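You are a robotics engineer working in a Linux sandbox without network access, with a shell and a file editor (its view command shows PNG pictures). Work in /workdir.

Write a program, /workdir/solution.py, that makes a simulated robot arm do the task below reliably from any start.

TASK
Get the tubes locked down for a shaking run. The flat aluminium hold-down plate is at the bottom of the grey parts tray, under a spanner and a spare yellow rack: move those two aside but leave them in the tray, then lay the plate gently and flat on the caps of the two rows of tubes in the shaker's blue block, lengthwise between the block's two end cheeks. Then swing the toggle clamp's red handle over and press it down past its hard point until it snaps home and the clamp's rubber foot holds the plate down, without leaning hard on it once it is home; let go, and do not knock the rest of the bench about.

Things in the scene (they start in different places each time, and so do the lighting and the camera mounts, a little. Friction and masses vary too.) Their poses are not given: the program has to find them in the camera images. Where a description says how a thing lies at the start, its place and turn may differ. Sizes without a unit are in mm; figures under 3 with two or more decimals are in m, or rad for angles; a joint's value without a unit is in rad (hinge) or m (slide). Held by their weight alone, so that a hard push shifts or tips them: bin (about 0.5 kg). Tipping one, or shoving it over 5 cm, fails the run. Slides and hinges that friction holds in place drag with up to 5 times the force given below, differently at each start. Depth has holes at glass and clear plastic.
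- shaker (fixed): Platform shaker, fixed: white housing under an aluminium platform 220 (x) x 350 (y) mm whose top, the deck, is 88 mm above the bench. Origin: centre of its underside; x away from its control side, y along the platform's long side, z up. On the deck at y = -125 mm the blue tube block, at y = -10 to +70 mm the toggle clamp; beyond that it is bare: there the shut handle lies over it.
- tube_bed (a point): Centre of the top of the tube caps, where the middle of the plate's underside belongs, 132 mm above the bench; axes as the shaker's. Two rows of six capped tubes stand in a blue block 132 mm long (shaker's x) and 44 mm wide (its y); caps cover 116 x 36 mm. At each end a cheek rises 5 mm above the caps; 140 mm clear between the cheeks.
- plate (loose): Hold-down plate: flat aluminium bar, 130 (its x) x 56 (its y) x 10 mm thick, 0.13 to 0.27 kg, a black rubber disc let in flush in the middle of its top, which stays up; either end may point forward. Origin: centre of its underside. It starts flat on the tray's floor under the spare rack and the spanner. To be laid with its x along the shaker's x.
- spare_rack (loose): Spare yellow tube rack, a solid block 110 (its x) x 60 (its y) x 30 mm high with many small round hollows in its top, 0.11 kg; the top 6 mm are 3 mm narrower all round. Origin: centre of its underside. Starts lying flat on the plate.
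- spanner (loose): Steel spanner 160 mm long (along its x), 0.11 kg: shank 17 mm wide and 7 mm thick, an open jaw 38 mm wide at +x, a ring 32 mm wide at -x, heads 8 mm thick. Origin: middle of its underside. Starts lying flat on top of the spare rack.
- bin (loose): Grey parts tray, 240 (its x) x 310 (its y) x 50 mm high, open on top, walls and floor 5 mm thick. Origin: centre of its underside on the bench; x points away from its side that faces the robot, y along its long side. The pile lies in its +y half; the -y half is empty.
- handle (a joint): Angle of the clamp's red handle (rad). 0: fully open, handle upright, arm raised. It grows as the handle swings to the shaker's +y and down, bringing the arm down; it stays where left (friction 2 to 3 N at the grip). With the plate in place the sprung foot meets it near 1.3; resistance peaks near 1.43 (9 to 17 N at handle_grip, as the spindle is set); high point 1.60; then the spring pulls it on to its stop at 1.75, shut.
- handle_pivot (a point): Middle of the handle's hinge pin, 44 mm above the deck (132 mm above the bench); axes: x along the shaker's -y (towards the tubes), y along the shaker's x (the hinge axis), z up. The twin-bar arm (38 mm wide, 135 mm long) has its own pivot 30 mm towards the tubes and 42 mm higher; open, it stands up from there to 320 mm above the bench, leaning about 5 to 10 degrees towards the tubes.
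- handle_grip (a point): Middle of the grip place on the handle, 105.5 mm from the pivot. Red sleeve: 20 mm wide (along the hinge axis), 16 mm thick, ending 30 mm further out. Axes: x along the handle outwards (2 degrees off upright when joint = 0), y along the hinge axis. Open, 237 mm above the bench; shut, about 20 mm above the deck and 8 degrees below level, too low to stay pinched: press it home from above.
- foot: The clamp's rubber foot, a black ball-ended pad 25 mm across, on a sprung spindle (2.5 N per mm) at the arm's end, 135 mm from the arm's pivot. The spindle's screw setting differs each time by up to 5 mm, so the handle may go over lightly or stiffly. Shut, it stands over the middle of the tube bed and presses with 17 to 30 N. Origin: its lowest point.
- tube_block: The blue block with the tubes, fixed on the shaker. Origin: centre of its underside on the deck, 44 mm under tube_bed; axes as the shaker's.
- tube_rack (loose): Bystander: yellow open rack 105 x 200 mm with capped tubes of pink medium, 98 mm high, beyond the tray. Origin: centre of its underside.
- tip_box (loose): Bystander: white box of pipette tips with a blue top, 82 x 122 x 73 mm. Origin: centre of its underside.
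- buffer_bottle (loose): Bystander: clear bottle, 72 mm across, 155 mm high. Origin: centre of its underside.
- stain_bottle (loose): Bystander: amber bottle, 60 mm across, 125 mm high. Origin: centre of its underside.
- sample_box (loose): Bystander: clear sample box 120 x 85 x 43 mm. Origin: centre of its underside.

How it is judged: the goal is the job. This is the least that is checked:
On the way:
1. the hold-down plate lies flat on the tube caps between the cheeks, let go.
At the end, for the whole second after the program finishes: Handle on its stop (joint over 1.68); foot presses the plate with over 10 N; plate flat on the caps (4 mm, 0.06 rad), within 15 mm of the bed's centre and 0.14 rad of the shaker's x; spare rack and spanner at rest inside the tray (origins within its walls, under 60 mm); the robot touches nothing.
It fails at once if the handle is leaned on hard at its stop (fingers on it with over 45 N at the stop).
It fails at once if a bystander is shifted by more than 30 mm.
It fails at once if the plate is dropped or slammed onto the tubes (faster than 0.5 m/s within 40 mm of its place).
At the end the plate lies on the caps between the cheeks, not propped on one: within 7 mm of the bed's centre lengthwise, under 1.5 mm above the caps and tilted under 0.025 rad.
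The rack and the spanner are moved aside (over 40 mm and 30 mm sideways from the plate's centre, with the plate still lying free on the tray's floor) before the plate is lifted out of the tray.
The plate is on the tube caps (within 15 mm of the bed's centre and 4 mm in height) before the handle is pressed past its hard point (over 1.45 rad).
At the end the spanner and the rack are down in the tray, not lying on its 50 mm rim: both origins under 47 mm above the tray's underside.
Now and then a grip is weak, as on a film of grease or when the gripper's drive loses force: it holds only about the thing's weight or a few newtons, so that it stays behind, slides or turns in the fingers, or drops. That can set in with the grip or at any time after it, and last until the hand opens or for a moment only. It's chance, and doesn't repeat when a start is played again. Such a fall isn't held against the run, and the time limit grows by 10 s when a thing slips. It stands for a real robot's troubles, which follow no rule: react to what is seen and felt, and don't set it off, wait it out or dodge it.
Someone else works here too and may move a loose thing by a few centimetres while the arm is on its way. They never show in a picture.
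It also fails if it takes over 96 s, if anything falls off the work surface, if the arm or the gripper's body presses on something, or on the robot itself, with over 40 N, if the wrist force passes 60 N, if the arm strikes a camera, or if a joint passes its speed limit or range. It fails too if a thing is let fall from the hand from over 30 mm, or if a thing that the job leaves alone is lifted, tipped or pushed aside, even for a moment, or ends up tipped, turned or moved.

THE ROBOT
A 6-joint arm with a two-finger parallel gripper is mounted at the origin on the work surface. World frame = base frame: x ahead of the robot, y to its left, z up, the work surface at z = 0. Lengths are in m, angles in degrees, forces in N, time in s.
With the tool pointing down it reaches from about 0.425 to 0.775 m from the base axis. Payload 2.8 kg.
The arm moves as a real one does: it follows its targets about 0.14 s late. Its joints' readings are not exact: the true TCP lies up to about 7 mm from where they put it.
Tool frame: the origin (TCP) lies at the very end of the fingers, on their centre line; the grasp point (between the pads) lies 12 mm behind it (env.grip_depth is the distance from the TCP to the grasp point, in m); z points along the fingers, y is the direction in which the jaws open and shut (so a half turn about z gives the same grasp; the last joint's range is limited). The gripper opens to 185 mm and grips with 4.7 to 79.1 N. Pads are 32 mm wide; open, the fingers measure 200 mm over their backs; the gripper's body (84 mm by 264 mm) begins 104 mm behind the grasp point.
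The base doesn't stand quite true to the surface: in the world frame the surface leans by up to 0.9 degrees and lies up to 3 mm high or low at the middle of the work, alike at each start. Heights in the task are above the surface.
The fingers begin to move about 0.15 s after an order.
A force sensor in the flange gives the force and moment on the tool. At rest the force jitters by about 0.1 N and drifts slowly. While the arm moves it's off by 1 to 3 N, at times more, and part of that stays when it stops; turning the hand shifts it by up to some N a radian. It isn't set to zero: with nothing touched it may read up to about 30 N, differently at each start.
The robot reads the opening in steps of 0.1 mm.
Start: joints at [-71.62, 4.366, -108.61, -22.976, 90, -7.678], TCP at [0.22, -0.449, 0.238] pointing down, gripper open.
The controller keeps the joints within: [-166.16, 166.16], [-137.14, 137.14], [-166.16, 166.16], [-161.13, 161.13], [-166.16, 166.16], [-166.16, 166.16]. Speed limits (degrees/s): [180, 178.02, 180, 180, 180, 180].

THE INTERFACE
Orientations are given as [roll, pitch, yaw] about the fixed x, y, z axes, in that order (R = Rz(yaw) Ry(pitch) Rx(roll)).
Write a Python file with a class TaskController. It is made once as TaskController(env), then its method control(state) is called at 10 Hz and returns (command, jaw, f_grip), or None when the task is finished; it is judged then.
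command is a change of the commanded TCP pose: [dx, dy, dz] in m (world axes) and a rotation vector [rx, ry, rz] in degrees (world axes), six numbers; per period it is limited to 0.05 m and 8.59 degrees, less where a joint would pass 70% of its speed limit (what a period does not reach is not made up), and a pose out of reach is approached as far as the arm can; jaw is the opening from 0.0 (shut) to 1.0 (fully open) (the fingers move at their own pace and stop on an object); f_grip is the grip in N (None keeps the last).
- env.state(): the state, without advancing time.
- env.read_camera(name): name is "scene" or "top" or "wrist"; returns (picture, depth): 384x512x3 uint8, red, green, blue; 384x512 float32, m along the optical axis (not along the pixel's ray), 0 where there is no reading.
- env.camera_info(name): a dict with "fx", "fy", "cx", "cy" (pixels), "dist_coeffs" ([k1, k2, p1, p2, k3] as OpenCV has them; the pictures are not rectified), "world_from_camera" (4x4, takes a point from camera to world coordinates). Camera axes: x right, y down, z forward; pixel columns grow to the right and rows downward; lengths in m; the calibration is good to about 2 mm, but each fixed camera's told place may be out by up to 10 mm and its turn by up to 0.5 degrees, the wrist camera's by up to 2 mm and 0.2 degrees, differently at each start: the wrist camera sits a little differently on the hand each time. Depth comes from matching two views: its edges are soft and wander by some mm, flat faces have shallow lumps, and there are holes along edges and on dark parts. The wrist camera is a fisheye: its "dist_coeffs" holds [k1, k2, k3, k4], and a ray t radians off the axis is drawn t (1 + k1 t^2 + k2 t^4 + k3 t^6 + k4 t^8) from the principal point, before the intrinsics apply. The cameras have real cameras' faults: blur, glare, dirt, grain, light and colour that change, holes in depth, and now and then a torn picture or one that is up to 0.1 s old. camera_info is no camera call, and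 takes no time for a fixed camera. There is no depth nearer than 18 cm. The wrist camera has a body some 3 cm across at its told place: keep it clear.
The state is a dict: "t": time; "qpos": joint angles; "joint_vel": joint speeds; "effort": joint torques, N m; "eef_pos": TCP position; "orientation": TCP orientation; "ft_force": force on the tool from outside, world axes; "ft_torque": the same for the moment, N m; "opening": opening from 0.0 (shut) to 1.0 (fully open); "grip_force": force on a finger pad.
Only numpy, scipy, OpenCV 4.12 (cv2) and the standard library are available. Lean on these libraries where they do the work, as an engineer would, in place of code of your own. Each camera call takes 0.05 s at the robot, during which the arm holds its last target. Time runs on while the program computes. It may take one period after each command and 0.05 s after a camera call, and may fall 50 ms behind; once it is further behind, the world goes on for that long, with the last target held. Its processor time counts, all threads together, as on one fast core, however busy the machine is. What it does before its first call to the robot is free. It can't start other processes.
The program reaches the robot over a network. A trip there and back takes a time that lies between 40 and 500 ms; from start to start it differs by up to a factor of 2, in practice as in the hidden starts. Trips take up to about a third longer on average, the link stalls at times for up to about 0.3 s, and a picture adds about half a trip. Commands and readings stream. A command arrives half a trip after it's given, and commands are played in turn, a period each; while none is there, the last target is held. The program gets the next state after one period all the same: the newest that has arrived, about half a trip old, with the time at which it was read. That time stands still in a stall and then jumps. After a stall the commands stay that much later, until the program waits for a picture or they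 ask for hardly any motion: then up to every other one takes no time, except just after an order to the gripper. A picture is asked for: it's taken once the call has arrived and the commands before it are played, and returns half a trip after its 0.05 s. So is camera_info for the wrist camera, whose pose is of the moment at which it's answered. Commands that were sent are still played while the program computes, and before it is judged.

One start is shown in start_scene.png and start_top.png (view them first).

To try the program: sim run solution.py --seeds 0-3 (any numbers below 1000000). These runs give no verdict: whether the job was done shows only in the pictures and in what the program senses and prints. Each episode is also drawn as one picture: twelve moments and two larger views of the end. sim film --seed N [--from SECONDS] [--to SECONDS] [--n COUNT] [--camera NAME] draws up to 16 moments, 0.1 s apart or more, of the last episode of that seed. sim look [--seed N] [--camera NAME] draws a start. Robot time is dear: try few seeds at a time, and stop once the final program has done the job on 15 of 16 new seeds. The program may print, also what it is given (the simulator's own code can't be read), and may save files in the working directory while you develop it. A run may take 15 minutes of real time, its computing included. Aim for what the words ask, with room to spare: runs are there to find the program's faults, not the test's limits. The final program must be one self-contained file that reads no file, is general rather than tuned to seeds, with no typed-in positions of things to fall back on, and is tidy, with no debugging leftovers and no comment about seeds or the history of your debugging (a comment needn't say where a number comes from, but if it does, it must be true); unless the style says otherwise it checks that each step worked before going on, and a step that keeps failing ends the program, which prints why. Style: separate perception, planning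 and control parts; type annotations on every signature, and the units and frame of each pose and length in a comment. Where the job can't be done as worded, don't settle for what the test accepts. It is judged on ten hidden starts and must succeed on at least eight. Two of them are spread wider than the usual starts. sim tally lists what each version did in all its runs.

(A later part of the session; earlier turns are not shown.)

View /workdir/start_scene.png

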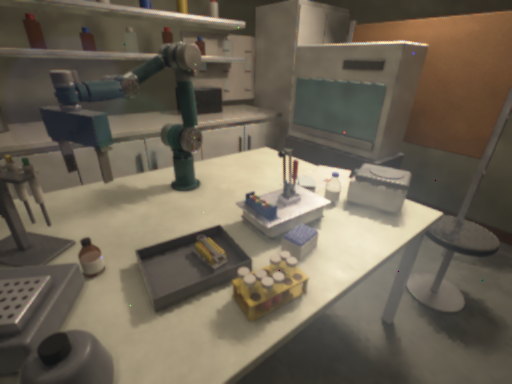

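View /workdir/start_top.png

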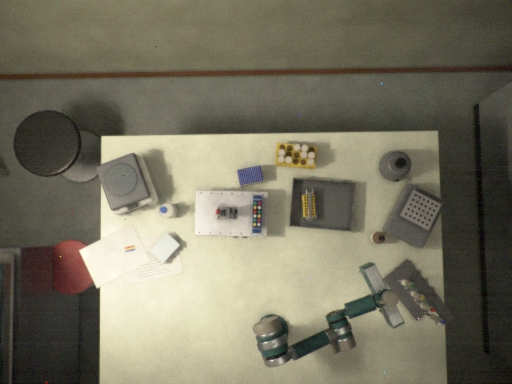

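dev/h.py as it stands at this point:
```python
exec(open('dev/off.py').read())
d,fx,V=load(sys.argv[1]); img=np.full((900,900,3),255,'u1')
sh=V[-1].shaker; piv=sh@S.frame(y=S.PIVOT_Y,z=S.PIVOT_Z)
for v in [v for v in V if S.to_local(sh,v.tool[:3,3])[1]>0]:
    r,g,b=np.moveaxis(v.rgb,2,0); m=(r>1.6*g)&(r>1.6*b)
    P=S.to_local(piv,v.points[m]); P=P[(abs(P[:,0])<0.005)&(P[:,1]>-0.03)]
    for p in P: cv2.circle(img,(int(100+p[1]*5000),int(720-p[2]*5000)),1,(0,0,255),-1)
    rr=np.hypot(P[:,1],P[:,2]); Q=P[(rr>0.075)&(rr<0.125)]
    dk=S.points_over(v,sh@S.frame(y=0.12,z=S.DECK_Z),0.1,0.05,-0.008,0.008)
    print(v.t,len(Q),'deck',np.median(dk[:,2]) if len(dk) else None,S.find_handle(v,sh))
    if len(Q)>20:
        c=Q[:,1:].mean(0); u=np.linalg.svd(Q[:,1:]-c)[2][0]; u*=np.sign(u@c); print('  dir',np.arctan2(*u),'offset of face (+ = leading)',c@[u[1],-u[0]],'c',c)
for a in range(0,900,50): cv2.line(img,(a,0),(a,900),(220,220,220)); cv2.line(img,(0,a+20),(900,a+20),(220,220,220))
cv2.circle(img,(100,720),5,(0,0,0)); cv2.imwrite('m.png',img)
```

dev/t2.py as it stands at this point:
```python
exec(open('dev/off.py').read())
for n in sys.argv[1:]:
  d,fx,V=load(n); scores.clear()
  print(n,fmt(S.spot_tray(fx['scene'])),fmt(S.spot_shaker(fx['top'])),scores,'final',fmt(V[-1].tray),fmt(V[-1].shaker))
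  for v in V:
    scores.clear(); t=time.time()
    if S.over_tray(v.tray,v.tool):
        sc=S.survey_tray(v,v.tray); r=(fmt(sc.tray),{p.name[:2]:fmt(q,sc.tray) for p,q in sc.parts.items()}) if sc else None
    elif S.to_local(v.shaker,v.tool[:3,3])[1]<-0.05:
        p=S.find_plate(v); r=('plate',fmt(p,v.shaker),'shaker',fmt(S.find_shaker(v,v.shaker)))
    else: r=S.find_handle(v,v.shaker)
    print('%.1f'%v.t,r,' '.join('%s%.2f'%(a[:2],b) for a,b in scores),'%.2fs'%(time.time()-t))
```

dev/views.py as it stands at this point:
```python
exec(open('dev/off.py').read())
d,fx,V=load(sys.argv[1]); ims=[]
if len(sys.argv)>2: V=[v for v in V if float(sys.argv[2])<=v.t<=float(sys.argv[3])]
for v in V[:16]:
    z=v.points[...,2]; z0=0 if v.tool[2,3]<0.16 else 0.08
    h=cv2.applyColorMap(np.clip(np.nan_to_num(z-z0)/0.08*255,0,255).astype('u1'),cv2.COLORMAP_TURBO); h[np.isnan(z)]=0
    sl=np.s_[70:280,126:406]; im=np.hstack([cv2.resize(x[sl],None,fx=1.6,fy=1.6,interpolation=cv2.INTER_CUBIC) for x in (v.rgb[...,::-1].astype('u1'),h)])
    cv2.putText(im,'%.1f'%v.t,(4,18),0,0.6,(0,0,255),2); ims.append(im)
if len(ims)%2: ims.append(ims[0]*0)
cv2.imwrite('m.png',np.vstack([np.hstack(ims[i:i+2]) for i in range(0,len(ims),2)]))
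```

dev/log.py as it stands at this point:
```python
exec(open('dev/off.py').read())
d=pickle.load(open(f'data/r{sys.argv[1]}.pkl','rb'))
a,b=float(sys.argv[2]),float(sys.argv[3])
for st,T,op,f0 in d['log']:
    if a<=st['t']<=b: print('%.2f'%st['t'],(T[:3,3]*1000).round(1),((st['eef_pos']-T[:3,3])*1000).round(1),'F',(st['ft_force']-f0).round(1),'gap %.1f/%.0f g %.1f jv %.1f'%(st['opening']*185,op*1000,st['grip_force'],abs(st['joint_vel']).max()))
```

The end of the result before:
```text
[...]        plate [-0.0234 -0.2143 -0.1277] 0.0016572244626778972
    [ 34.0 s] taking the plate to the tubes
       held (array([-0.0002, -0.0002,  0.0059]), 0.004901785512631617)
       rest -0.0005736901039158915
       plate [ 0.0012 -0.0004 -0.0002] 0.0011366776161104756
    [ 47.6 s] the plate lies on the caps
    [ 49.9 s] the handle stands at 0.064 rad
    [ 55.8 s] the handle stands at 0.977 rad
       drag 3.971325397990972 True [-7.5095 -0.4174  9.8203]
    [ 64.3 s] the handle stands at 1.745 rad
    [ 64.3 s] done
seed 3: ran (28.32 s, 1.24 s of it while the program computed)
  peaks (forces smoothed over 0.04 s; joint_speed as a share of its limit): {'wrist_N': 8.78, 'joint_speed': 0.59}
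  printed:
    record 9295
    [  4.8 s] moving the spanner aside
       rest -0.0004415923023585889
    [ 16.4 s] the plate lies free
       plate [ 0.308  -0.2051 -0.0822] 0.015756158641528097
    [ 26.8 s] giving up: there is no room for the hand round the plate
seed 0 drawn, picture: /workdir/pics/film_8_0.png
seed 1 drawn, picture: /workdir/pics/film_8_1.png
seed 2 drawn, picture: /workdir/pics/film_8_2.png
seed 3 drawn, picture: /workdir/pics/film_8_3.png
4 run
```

```bash
cd /workdir; python3 dev/log.py 9549 48.7 52; python3 dev/h.py 9549 | head -8; python3 dev/t2.py 9549 7486 9295 7465; python3 dev/views.py 9549 0 53
```

View /workdir/m.png

```text
48.79 [525.8 234.5 268.3] [ 0.3 -3.7  0.8] F [0.2 0.4 2.9] gap 154.1/50 g 0.0 jv 0.0
48.89 [525.6 241.  268.3] [  0.5 -10.2   0.8] F [-0.1  0.5  2.6] gap 154.1/50 g 0.0 jv 0.0
48.99 [525.4 244.3 268.3] [  0.7 -13.1   0.8] F [0.1 0.2 2.7] gap 154.1/50 g 0.0 jv 1.5
49.08 [525.4 244.3 263.7] [  0.5 -11.    5.4] F [-0.3 -0.6  2.8] gap 151.0/50 g 0.0 jv 4.3
49.19 [525.4 244.3 252.6] [ 0.5 -5.9 16.6] F [-0.   0.   1.9] gap 133.6/50 g 0.0 jv 5.3
49.28 [525.4 244.3 241.5] [ 0.5 -2.2 27.3] F [-0.3  1.1  3. ] gap 116.6/50 g 0.0 jv 2.5
49.39 [525.4 244.3 236.9] [ 1.2 -0.3 29.8] F [-0.   0.1  3.3] gap 96.3/50 g 0.0 jv 14.6
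49.49 [525.4 244.3 236.9] [ 1.8  0.2 22. ] F [-0.5  0.9  2.5] gap 77.5/50 g 0.0 jv 18.5
49.59 [525.4 244.3 236.9] [ 0.5 -0.4 10.5] F [-1.3  1.   1.4] gap 58.5/50 g 0.0 jv 15.4
49.69 [525.4 244.3 236.9] [-0.  -0.7  3.3] F [-0.3 -0.1  1.3] gap 51.1/50 g 0.0 jv 7.6
49.78 [525.4 244.3 236.9] [ 0.1 -0.6  1.5] F [-0.1 -0.3  2.3] gap 50.1/50 g 0.0 jv 3.2
49.89 [525.4 244.3 236.9] [ 0.5 -0.4  1.5] F [-0.4 -0.1  2.7] gap 50.0/50 g 0.0 jv 1.0
49.99 [525.4 244.3 236.9] [ 0.5 -0.4  1.3] F [0. 0. 0.] gap 50.0/0 g 0.0 jv 0.5
50.09 [525.4 244.3 236.9] [ 0.4 -0.5  1.1] F [0.2 0.1 0.3] gap 50.0/0 g 0.0 jv 0.3
50.19 [525.4 244.3 236.9] [ 0.3 -0.5  1. ] F [-0.2 -0.1  0.2] gap 50.0/0 g 0.0 jv 0.1
50.29 [525.4 244.3 236.9] [ 0.3 -0.5  0.9] F [-0.2  0.2  0.2] gap 45.9/0 g 0.0 jv 0.0
50.39 [525.4 244.3 236.9] [ 0.2 -0.6  0.9] F [0.3 0.1 0.5] gap 29.6/0 g 0.0 jv 0.0
50.49 [525.4 244.3 236.9] [-0.4 -0.3  0.6] F [-30.3  -9.7  26.2] gap 24.0/0 g 16.0 jv 0.3
50.59 [525.4 244.8 236.8] [-0.4 -0.7  0.7] F [-31. -10.  26.] gap 23.9/0 g 16.0 jv 0.1
50.69 [525.4 244.8 236.8] [-0.4 -0.7  0.7] F [-30.9  -9.8  26.2] gap 23.9/70 g 16.0 jv 0.1
50.79 [525.4 244.8 236.8] [-0.4 -0.7  0.7] F [-31.   -9.7  26. ] gap 23.9/70 g 16.0 jv 0.1
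50.89 [525.4 244.8 236.8] [-0.5 -0.5  0.7] F [-30.6 -10.1  25.3] gap 23.7/70 g 16.0 jv 0.7
50.99 [525.4 244.8 236.8] [-0.4 -0.4  0.5] F [-1.6  0.5 -1.6] gap 27.8/70 g 0.0 jv 0.4
51.08 [525.4 244.8 236.8] [-0.3 -0.4  0.6] F [0.4 0.2 0.9] gap 42.7/70 g 0.0 jv 0.8
51.18 [525.4 244.8 236.8] [-0.3 -0.4  0.5] F [-0.   0.3 -0.1] gap 61.0/70 g 0.0 jv 0.2
51.29 [525.4 244.8 242.1] [-0.3 -0.4 -4.7] F [ 0.2  0.7 -0.4] gap 69.0/70 g 0.0 jv 0.1
51.39 [525.4 244.8 255.8] [ -0.3  -0.4 -18.5] F [0.1 0.5 0.1] gap 69.9/70 g 0.0 jv 0.3
51.49 [525.4 244.8 272.8] [ -0.3  -0.4 -35.6] F [-0.2  0.4 -0.2] gap 70.0/70 g 0.0 jv 0.2
51.59 [525.4 244.8 286.6] [ -1.3  -0.8 -48.1] F [-0.1  0.8 -2.1] gap 70.0/70 g 0.0 jv 17.9
51.68 [525.4 244.8 291.8] [ -1.1  -0.7 -44.6] F [ 0.8  0.7 -2.6] gap 70.0/70 g 0.0 jv 25.2
51.79 [525.4 244.8 291.8] [ -0.1  -0.2 -27.8] F [-0.1  1.9 -0.8] gap 70.0/70 g 0.0 jv 28.1
51.89 [525.4 244.8 291.8] [  0.8   0.2 -13.2] F [-0.2  0.5  0.8] gap 70.0/70 g 0.0 jv 19.9
51.99 [525.4 244.8 291.8] [ 1.   0.2 -4.8] F [-0.1  0.7  0.4] gap 70.0/70 g 0.0 jv 10.1
48.0583 64 deck -0.00020453578 None
  dir 0.049612825218608374 offset of face (+ = leading) 0.006802052916297236 c [0.0119 0.1015]
48.5167 63 deck 1.623671e-05 (0.10964638573993143, 0.0018577227097542532)
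  dir 0.156765225666251 offset of face (+ = leading) -0.0049771325467328174 c [0.0114 0.1037]
52.4833 46 deck 0.00015368636 (0.1132370058347629, 0.0024274248938212792)
  dir 0.19722670128202863 offset of face (+ = leading) -0.008984372587745374 c [0.0117 0.1044]
56.35 41 deck 0.00019366293 (0.11696765970195624, 0.003789533058912226)
  dir 0.0813974582374848 offset of face (+ = leading) 0.0026591841694127917 c [0.0108 0.0997]
9549 (559.1 -239.9 0.0 yaw -1.7 tilt 0.0) (525.8 203.2 0.0 yaw 13.4 tilt 0.0) [('TRAY', 0.45), ('DECK', 0.78)] final (562.5 -239.7 2.3 yaw -1.2 tilt 1.1) (538.3 189.2 1.9 yaw 10.6 tilt 1.1)
3.2 ('(559.4 -239.7 2.2 yaw -1.2 tilt 1.0)', {'sp': '(-11.1 52.7 52.2 yaw -9.0 tilt 0.0)', 'ra': '(-2.0 55.3 45.3 yaw 0.2 tilt 0.6)'}) TR0.53 SP0.61 SP0.67 RA0.63 PL0.39 PL0.42 0.49s
5.1 ('(559.3 -239.6 1.5 yaw -1.3 tilt 0.9)', {'sp': '(-11.5 52.5 52.1 yaw -8.9 tilt 0.0)', 'ra': '(-2.1 54.2 45.4 yaw 1.4 tilt 0.2)'}) TR0.51 SP0.45 SP0.61 RA0.36 0.33s
16.6 ('(562.3 -239.7 2.3 yaw -1.1 tilt 1.1)', {'sp': '(1.8 -16.2 12.0 yaw -0.5 tilt 0.1)', 'ra': '(-1.2 54.3 45.2 yaw -0.5 tilt 0.1)'}) TR0.54 SP0.78 SP0.80 RA0.88 0.27s
25.8 ('(562.5 -239.7 2.3 yaw -1.2 tilt 1.1)', {'sp': '(2.1 -16.2 12.0 yaw -0.4 tilt 0.2)', 'ra': '(5.9 -80.4 35.2 yaw 0.2 tilt 0.1)', 'pl': '(1.9 51.9 15.2 yaw 1.5 tilt 0.2)'}) TR0.57 SP0.80 SP0.80 RA0.88 PL0.93 PL0.92 0.43s
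28.5 ('plate', '(-50.2 -388.3 17.0 yaw -13.3 tilt 0.9)', 'shaker', '(538.3 189.2 1.9 yaw 10.6 tilt 1.1)') PL0.39 PL0.43 PL0.90 PL0.90 CA0.65 0.30s
31.1 ('(562.0 -239.9 1.7 yaw -1.3 tilt 1.0)', {'sp': '(1.8 -16.1 12.0 yaw -0.3 tilt 0.1)', 'ra': '(6.5 -80.1 35.2 yaw 0.4 tilt 0.1)', 'pl': '(1.8 51.9 15.2 yaw 0.7 tilt 0.1)'}) TR0.54 SP0.79 SP0.79 RA0.87 PL0.90 PL0.91 0.40s
37.0 ('(560.8 -315.9 2.3 yaw -1.1 tilt 1.0)', {'sp': '(1.8 59.6 12.0 yaw -0.4 tilt 0.1)', 'ra': '(5.6 -3.9 35.3 yaw -0.2 tilt 0.4)', 'pl': '(3.6 127.6 31.6 yaw 0.7 tilt 0.0)'}) TR0.29 SP0.80 SP0.81 RA0.80 PL0.75 PL0.75 0.42s
44.0 ('plate', 'None', 'shaker', 'None') PL0.37 PL0.37 PL0.40 PL0.45 CA0.12 0.24s
44.5 ('plate', 'None', 'shaker', 'None') PL0.36 PL0.36 PL0.40 PL0.45 CA0.12 0.25s
45.9 ('plate', '(1.2 -125.8 142.8 yaw 0.8 tilt 0.1)', 'shaker', 'None') PL0.85 PL0.85 CA0.12 0.17s
48.1 None  0.00s
48.5 (0.10964638573993143, 0.0018577227097542532)  0.01s
52.5 (0.1132370058347629, 0.0024274248938212792)  0.01s
56.4 (0.11696765970195624, 0.003789533058912226)  0.00s
60.1 (0.11878570215247414, 0.0028212903529811375)  0.00s
64.0 (0.12020927922373786, 0.005809881529147921)  0.00s
67.8 (0.11819534264715628, 0.002413425489735998)  0.00s
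71.8 (0.11970285036760933, 0.00358257233382624)  0.00s
7486 (428.6 -241.6 0.0 yaw -7.7 tilt 0.0) (521.2 151.4 0.0 yaw -11.1 tilt 0.0) [('TRAY', 0.31), ('DECK', 0.85)] final (434.7 -247.4 3.3 yaw -7.4 tilt 0.9) (512.8 148.4 4.0 yaw -9.4 tilt 0.9)
2.7 ('(431.8 -250.0 4.3 yaw -7.3 tilt 1.0)', {'sp': '(2.1 69.2 51.6 yaw -19.5 tilt 0.0)', 'ra': '(-9.9 67.9 44.7 yaw -7.6 tilt 0.3)'}) TR0.49 SP0.63 SP0.70 RA0.63 0.30s
4.6 ('(432.4 -248.5 2.7 yaw -7.4 tilt 1.0)', {'sp': '(1.8 68.3 51.8 yaw -18.8 tilt 0.2)', 'ra': '(26.8 60.3 44.7 yaw -13.4 tilt 0.5)', 'pl': '(275.6 162.9 59.8 yaw 91.9 tilt 0.5)'}) TR0.50 SP0.53 SP0.62 RA0.35 PL0.45 PL0.45 0.42s
17.8 ('(435.3 -247.6 3.2 yaw -7.5 tilt 0.9)', {'sp': '(1.8 -14.4 11.8 yaw -0.1 tilt 0.1)', 'ra': '(-8.1 65.2 44.8 yaw -6.9 tilt 0.3)'}) TR0.56 SP0.80 SP0.80 RA0.80 0.32s
19.4 ('(434.7 -247.9 3.3 yaw -7.3 tilt 0.9)', {'sp': '(1.6 -13.9 11.9 yaw -0.4 tilt 0.3)', 'ra': '(-8.8 65.9 44.8 yaw -6.7 tilt 0.3)'}) TR0.54 SP0.80 SP0.79 RA0.89 0.32s
28.7 ('(434.7 -247.4 3.3 yaw -7.4 tilt 0.9)', {'sp': '(2.0 -14.1 11.8 yaw -0.2 tilt 0.3)', 'ra': '(4.2 -79.0 34.9 yaw -0.4 tilt 0.0)', 'pl': '(-8.7 64.4 15.1 yaw -10.2 tilt 0.2)'}) TR0.55 SP0.79 SP0.80 RA0.89 PL0.93 PL0.92 0.37s
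31.2 ('plate', '(-19.5 -340.7 18.9 yaw -6.5 tilt 0.8)', 'shaker', '(512.8 148.4 4.0 yaw -9.4 tilt 0.9)') PL0.26 PL0.26 PL0.91 PL0.91 CA0.64 0.26s
33.7 ('(434.4 -247.7 2.9 yaw -7.5 tilt 0.9)', {'sp': '(2.1 -13.9 11.9 yaw -0.3 tilt 0.2)', 'ra': '(3.8 -79.1 34.9 yaw -0.4 tilt 0.2)', 'pl': '(-8.6 64.6 15.0 yaw -10.1 tilt 0.1)'}) TR0.55 SP0.80 SP0.79 RA0.90 PL0.93 PL0.93 0.41s
40.1 None TR0.23 0.07s
47.3 ('plate', '(1.2 -125.4 141.8 yaw 0.5 tilt 0.1)', 'shaker', 'None') PL0.84 PL0.84 CA0.13 0.12s
49.6 (0.06433311995509208, -0.0012578758336676005)  0.00s
55.6 (0.977494720674498, -0.0015243857869627134)  0.00s
64.0 (1.7445091866495157, -0.0016926811677273703)  0.00s
9295 (438.9 -218.4 0.0 yaw -5.9 tilt 0.0) (487.0 136.9 0.0 yaw 1.4 tilt 0.0) [('TRAY', 0.39), ('DECK', 0.83)] final (445.3 -220.8 1.0 yaw -5.5 tilt 1.1) (495.6 144.5 2.0 yaw 1.9 tilt 1.2)
2.8 ('(444.1 -221.1 1.3 yaw -5.5 tilt 0.9)', {'sp': '(1.2 56.1 52.1 yaw 2.3 tilt 0.1)', 'ra': '(8.7 54.7 45.1 yaw 12.2 tilt 0.1)'}) TR0.53 SP0.61 SP0.71 RA0.61 0.75s
4.4 ('(444.3 -220.9 0.7 yaw -5.5 tilt 0.9)', {'sp': '(1.7 55.5 52.2 yaw 3.1 tilt 0.0)', 'ra': '(26.9 57.1 45.3 yaw 13.5 tilt 0.4)'}) TR0.45 SP0.50 SP0.62 RA0.37 0.82s
16.1 ('(445.3 -220.8 1.0 yaw -5.5 tilt 1.1)', {'sp': '(2.1 -23.3 11.9 yaw -0.5 tilt 0.0)', 'ra': '(8.6 53.8 45.3 yaw 10.6 tilt 0.4)', 'pl': '(361.3 78.6 60.3 yaw -76.8 tilt 0.7)'}) TR0.50 SP0.78 SP0.80 RA0.81 PL0.39 PL0.39 PL0.47 PL0.48 1.20s
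18.4 ('plate', 'None', 'shaker', '(495.6 144.5 2.0 yaw 1.9 tilt 1.2)') PL0.33 PL0.37 CA0.64 0.29s
21.4 ('plate', 'None', 'shaker', 'None') PL0.36 PL0.35 PL0.35 PL0.31 CA0.04 0.25s
21.9 ('plate', 'None', 'shaker', 'None') PL0.35 PL0.34 PL0.37 PL0.34 CA0.04 0.21s
26.2 ('plate', 'None', 'shaker', '(494.2 144.7 2.0 yaw 2.3 tilt 1.1)') CA0.61 0.10s
26.5 ('plate', '(308.0 -330.1 59.8 yaw -83.1 tilt 0.9)', 'shaker', '(494.4 144.6 2.0 yaw 2.2 tilt 1.1)') PL0.35 PL0.37 PL0.46 PL0.47 CA0.61 0.22s
7465 (456.5 -208.1 0.0 yaw 3.5 tilt 0.0) (549.9 149.4 0.0 yaw -10.9 tilt 0.0) [('TRAY', 0.46), ('DECK', 0.84)] final (467.5 -208.7 2.8 yaw 4.3 tilt 1.2) (550.2 146.9 3.6 yaw -10.8 tilt 1.2)
2.5 ('(465.0 -210.9 3.2 yaw 4.2 tilt 0.9)', {'sp': '(16.1 60.7 52.0 yaw -24.3 tilt 0.3)', 'ra': '(7.1 63.3 45.1 yaw -22.3 tilt 0.4)'}) TR0.55 SP0.61 SP0.73 RA0.67 PL0.39 PL0.39 0.43s
4.3 ('(465.3 -209.8 1.9 yaw 4.2 tilt 0.9)', {'sp': '(17.1 60.1 51.9 yaw -24.2 tilt 0.0)', 'ra': '(41.7 49.0 45.0 yaw -22.4 tilt 0.3)', 'pl': '(290.2 1.7 60.2 yaw 83.7 tilt 0.2)'}) TR0.50 SP0.56 SP0.63 RA0.38 PL0.45 PL0.44 0.41s
17.1 ('(467.8 -209.1 2.0 yaw 4.2 tilt 1.2)', {'sp': '(2.2 -32.1 12.0 yaw 0.1 tilt 0.0)', 'ra': '(11.0 61.3 45.1 yaw -22.2 tilt 0.1)'}) TR0.62 SP0.79 SP0.79 RA0.78 PL0.35 PL0.35 0.50s
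18.4 ('(467.5 -209.1 2.7 yaw 4.2 tilt 1.2)', {'sp': '(2.1 -32.4 12.1 yaw -0.2 tilt 0.3)', 'ra': '(10.3 61.6 45.1 yaw -21.6 tilt 0.2)'}) TR0.60 SP0.77 SP0.76 RA0.86 PL0.39 PL0.39 0.68s
28.2 ('(467.5 -208.7 2.8 yaw 4.3 tilt 1.2)', {'sp': '(1.9 -31.9 12.0 yaw -0.3 tilt 0.1)', 'ra': '(5.3 -97.7 35.1 yaw 0.3 tilt 0.2)', 'pl': '(2.3 70.9 15.2 yaw -14.2 tilt 0.0)'}) TR0.59 SP0.81 SP0.80 RA0.89 PL0.37 PL0.37 PL0.91 PL0.91 1.16s
30.5 ('plate', '(267.8 -287.7 68.7 yaw 98.3 tilt 1.6)', 'shaker', '(550.2 146.9 3.6 yaw -10.8 tilt 1.2)') PL0.45 PL0.45 CA0.60 0.41s
32.9 ('(467.4 -208.6 2.2 yaw 4.3 tilt 1.1)', {'sp': '(2.3 -32.1 11.9 yaw -0.2 tilt 0.3)', 'ra': '(4.5 -97.4 35.1 yaw -0.2 tilt 0.4)', 'pl': '(2.3 70.6 15.2 yaw -14.1 tilt 0.2)'}) TR0.61 SP0.80 SP0.80 RA0.83 PL0.82 PL0.82 0.79s
38.9 ('(462.0 -128.9 1.4 yaw 4.1 tilt 1.2)', {'sp': '(1.9 -112.2 12.0 yaw -0.0 tilt 0.1)', 'ra': '(5.6 -160.2 46.1 yaw 0.2 tilt 59.4)', 'pl': '(2.1 -10.0 31.6 yaw -14.0 tilt 0.2)'}) TR0.28 SP0.80 SP0.79 RA0.51 PL0.69 PL0.68 0.60s
45.3 ('plate', '(1.1 -125.6 142.2 yaw -0.1 tilt 0.1)', 'shaker', 'None') PL0.74 PL0.73 CA0.12 0.18s
47.7 (0.01474090277759453, 0.0004347752355242148)  0.01s
53.7 (0.9901920594385005, 0.00020422442843105347)  0.01s
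61.5 (1.7410549788288272, -0.00015631485332537765)  0.01s
```

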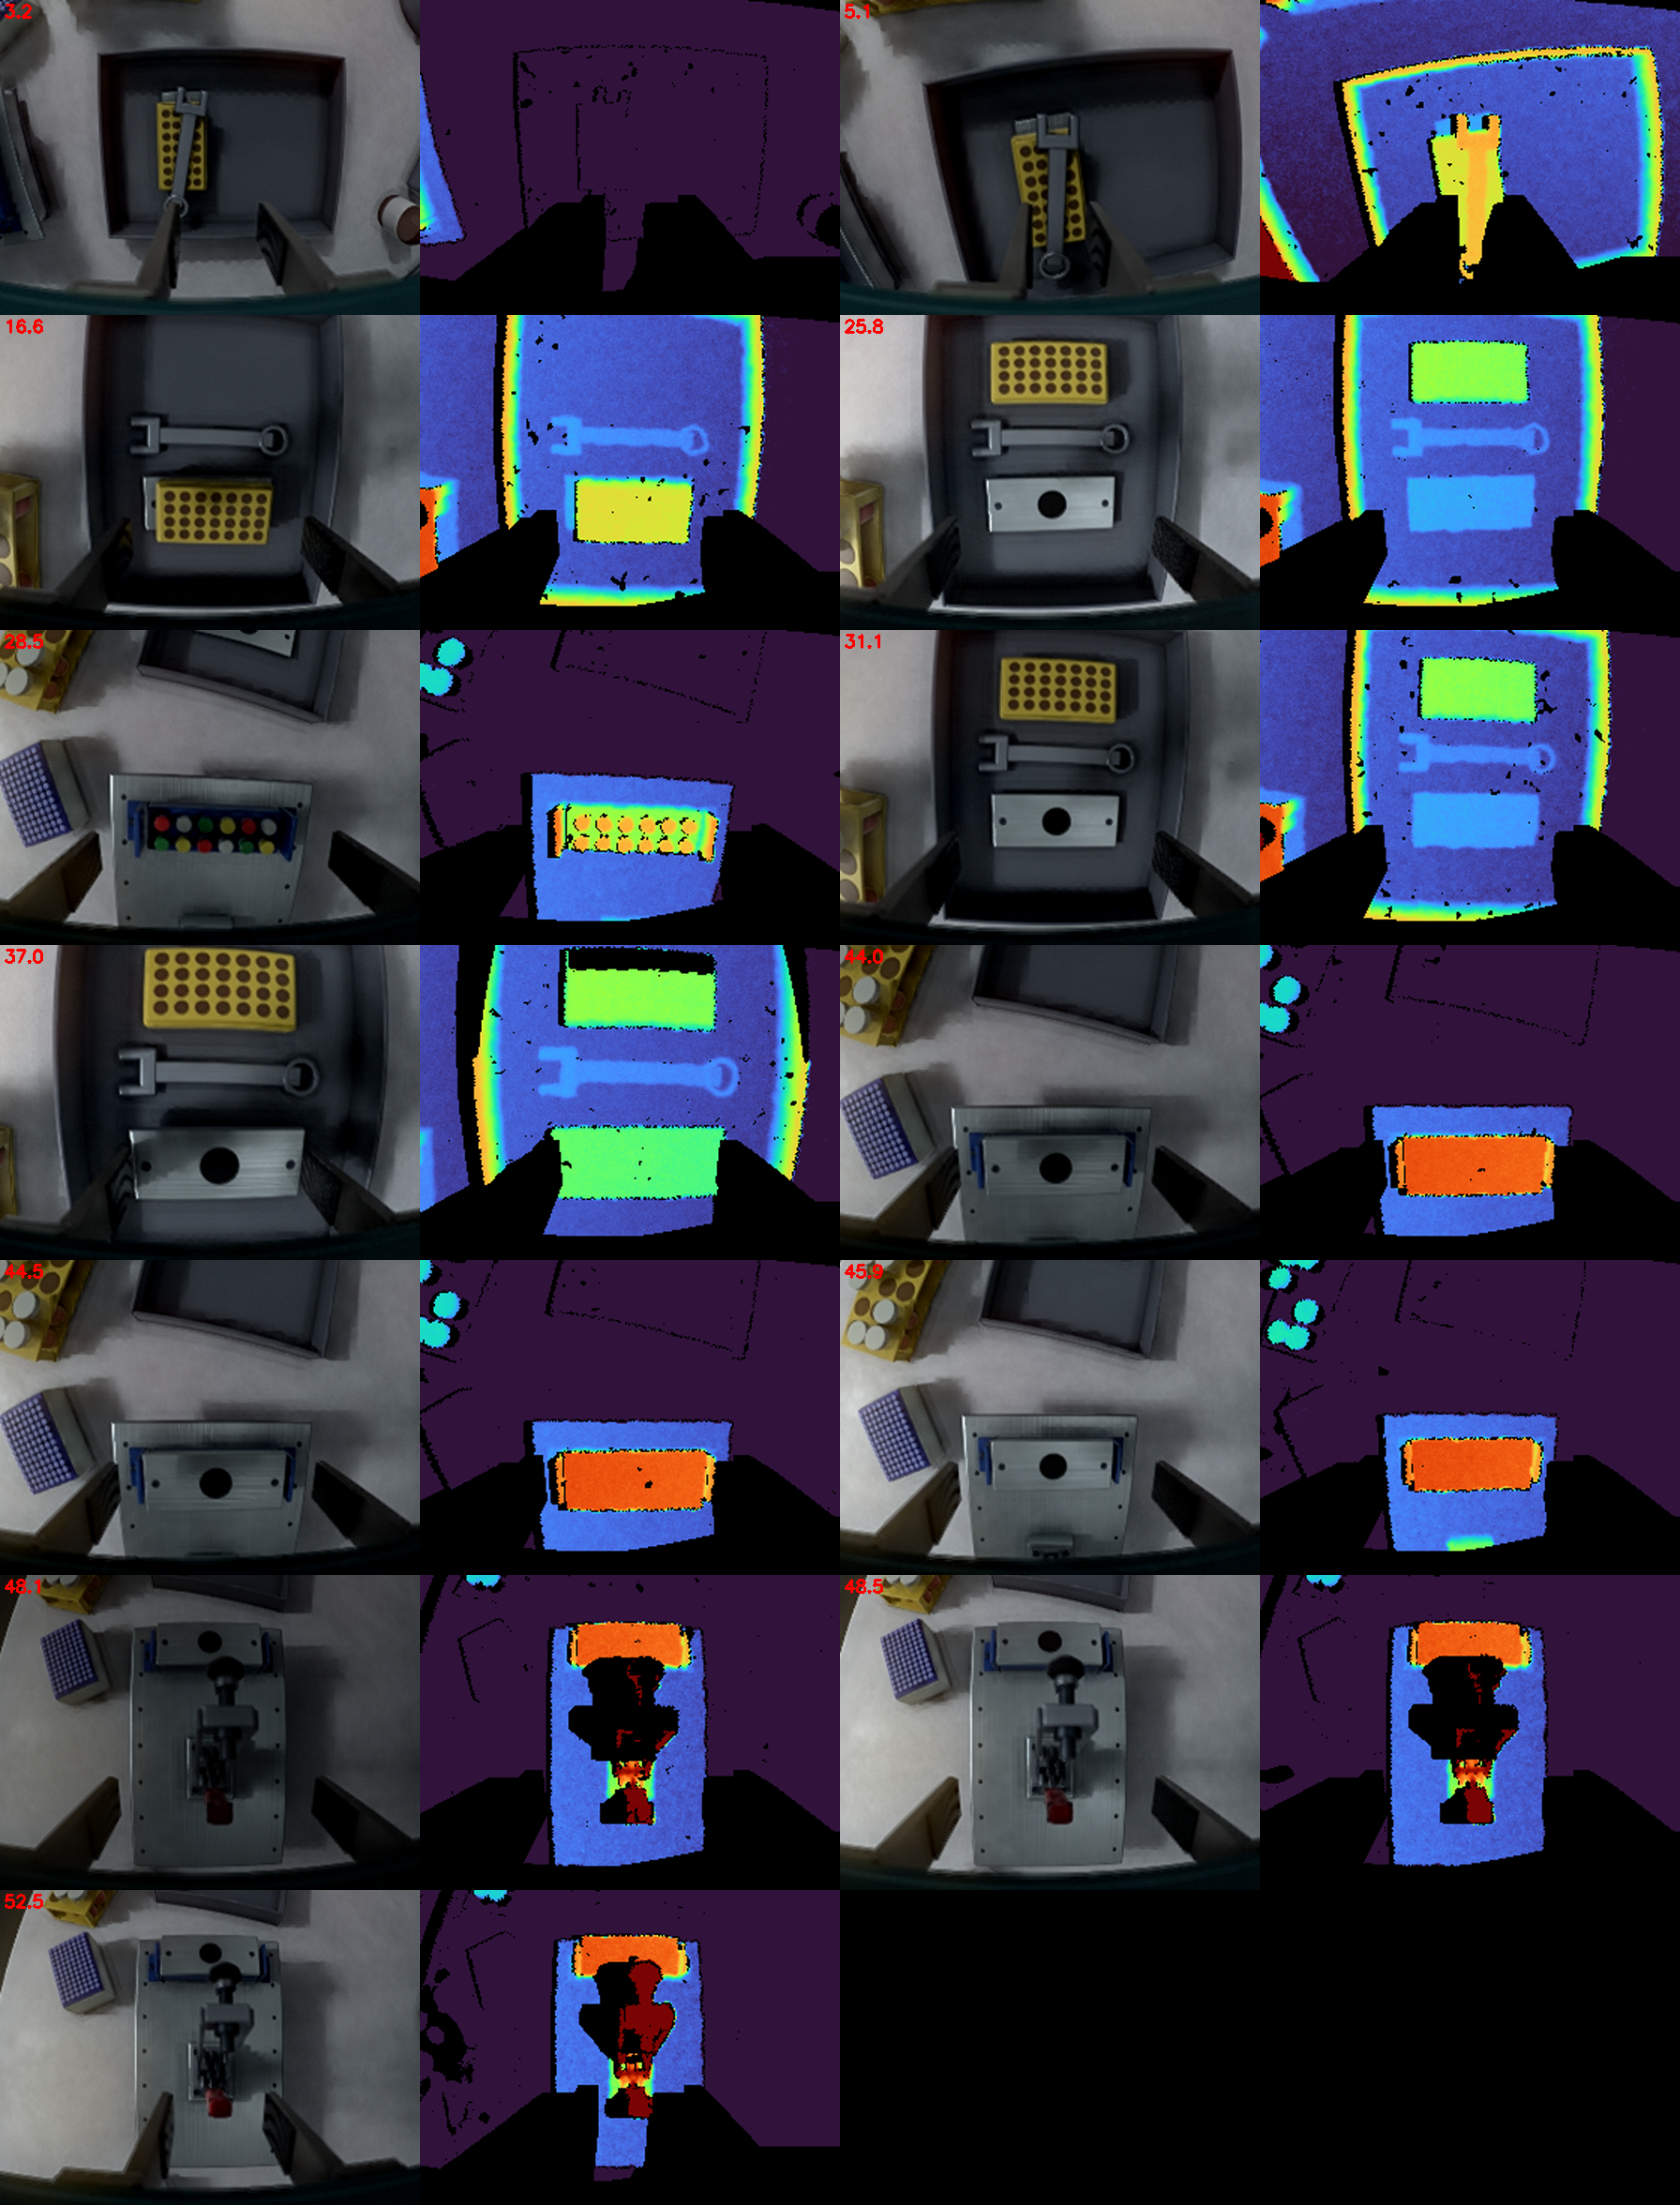

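```bash
cd /workdir; cat > dev/t3.py <<'E'
exec(open('dev/off.py').read())
ims=[]
for n in sys.argv[1:]:
  d,fx,V=load(n)
  S.spot_tray(fx['scene']); ims.append((m.last*120).astype('u1'))
  for view in V:
    grey = cv2.GaussianBlur(view.rgb.mean(axis=2), (0, 0), 0.8)
    surround = cv2.morphologyEx(grey, cv2.MORPH_CLOSE, np.ones((33, 33), np.uint8))
    dark = ((grey < 0.6 * surround) & ~view.hidden).astype(np.uint8)
    if abs(view.t-44)<0.1: cv2.imwrite('m2.png',cv2.resize(dark*255,None,fx=2,fy=2))
    o=[]
    for pose,disc in S.dark_discs(view):
        ring=(cv2.dilate(disc,np.ones((11,11)))>0)&(cv2.dilate(disc,np.ones((5,5)))==0)
        o.append('%s in%s ring%s'%((pose[:3,3]*1000).round(),np.median(view.rgb[disc>0],0).round(),np.median(view.rgb[ring],0).round()))
    print('%.1f'%view.t,' | '.join(o[:4]))
cv2.imwrite('m.png',cv2.resize(np.hstack(ims),None,fx=3,fy=3))
E
python3 dev/t3.py 9549 7486 9295 7465
```

View /workdir/m.png

View /workdir/m2.png

```text
3.2 [545.  59. 122.] in[77. 76. 37.] ring[15. 11. 28.] | [585.  65. 119.] in[66. 70. 70.] ring[10. 16. 28.]
5.1 
16.6 
25.8 [ 565. -188.   17.] in[8. 8. 9.] ring[130. 142. 147.]
28.5 [ 794. -117.   67.] in[54. 38. 17.] ring[70. 63. 16.] | [ 567. -186.   17.] in[0. 0. 0.] ring[68. 77. 79.] | [ 590. -233.    7.] in[34. 39. 45.] ring[45. 50. 55.]
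31.1 [ 565. -188.   17.] in[0. 0. 0.] ring[105. 116. 120.]
37.0 [ 566. -189.   34.] in[0. 0. 2.] ring[102. 112. 116.]
44.0 [864. -90.  68.] in[75. 56. 26.] ring[133. 131. 100.] | [ 796. -117.   66.] in[55. 40. 19.] ring[69. 57. 17.]
44.5 [864. -90.  68.] in[75. 57. 26.] ring[134. 130.  98.] | [ 796. -118.   67.] in[55. 40. 19.] ring[68. 60. 18.]
45.9 [560.  65. 145.] in[2. 2. 3.] ring[104. 115. 118.] | [ 796. -117.   67.] in[69. 52. 28.] ring[90. 78. 28.]
48.1 [561.  66. 143.] in[0. 0. 0.] ring[37. 41. 43.]
48.5 [561.  66. 144.] in[6. 2. 3.] ring[78. 84. 86.]
52.5 
56.4 
60.1 
64.0 
67.8 
71.8 
2.7 [ 721. -122.   68.] in[104.  79.  50.] ring[179. 158.  79.]
4.6 [ 503. -212.   56.] in[53. 54. 53.] ring[93. 92. 90.] | [ 723. -119.   66.] in[74. 54. 30.] ring[133. 116.  48.]
17.8 
19.4 
28.7 [ 434. -183.   18.] in[46. 48. 49.] ring[193. 194. 193.]
31.2 [504. 109.  92.] in[118. 121. 123.] ring[148. 151. 152.] | [ 437. -179.   19.] in[12. 14. 24.] ring[129. 130. 131.]
33.7 [ 434. -183.   18.] in[28. 30. 31.] ring[150. 150. 149.]
40.1 [ 434. -183.   33.] in[50. 52. 52.] ring[224. 224. 222.]
47.3 [491.  24. 146.] in[71. 80. 88.] ring[170. 174. 176.]
49.6 [492.  29. 145.] in[18. 19. 20.] ring[146. 146. 144.]
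55.6 [494.  36. 145.] in[2. 4. 6.] ring[79. 80. 78.]
64.0 [487.  34. 189.] in[18. 21. 24.] ring[47. 48. 48.]
2.8 [505.  14. 131.] in[65. 95. 80.] ring[46. 48. 62.] | [523.  13. 119.] in[106. 103. 106.] ring[43. 47. 62.]
4.4 [444.   8. 117.] in[72. 70. 77.] ring[16. 22. 46.]
16.1 [ 805. -142.   68.] in[43. 26.  9.] ring[100.  84.  28.] | [ 810. -177.   68.] in[67. 43. 17.] ring[131. 110.  44.]
18.4 [483. 102.  90.] in[108. 106. 114.] ring[145. 143. 153.]
21.4 [ 858. -101.   67.] in[48. 30. 12.] ring[118. 104.  36.] | [861. -82.  66.] in[52. 33. 16.] ring[123. 103.  34.]
21.9 [ 858. -100.   66.] in[36. 20.  6.] ring[100.  87.  26.] | [860. -82.  66.] in[40. 24.  8.] ring[102.  84.  25.]
26.2 
26.5 [862. -93.  70.] in[107.  76.  42.] ring[198. 194. 194.] | [ 812. -174.   69.] in[103.  72.  37.] ring[174. 149.  65.]
2.5 [547.   8. 120.] in[185. 176. 179.] ring[ 89.  96. 126.] | [ 753. -186.   68.] in[142. 103.  62.] ring[242. 207. 101.]
4.3 [ 753. -186.   67.] in[147. 108.  65.] ring[245. 218. 109.]
17.1 [ 756. -185.   68.] in[166. 121.  76.] ring[255. 242. 124.]
18.4 [ 756. -186.   69.] in[165. 122.  76.] ring[255. 240. 124.]
28.2 [ 755. -185.   69.] in[135.  99.  58.] ring[223. 195.  97.] | [ 465. -139.   18.] in[65. 64. 68.] ring[255. 253. 254.]
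30.5 [ 757. -184.   69.] in[138. 103.  74.] ring[225. 192. 103.] | [ 466. -136.   18.] in[48. 45. 46.] ring[255. 251. 252.]
32.9 [ 463. -138.   17.] in[104. 101. 104.] ring[255. 255. 255.]
38.9 [ 464. -140.   33.] in[98. 94. 94.] ring[255. 255. 255.]
45.3 [527.  27. 146.] in[119. 122. 128.] ring[255. 255. 255.] | [ 821. -115.   70.] in[155. 114.  62.] ring[253. 248. 234.] | [ 786. -150.   69.] in[147. 108.  69.] ring[230. 210. 108.] | [ 760. -148.   69.] in[120.  90.  67.] ring[226. 207. 119.]
47.7 [525.  25. 144.] in[37. 36. 36.] ring[247. 241. 242.]
53.7 [529.  33. 144.] in[8. 8. 9.] ring[143. 136. 136.]
61.5 [522.  30. 188.] in[44. 43. 46.] ring[122. 120. 124.]
```

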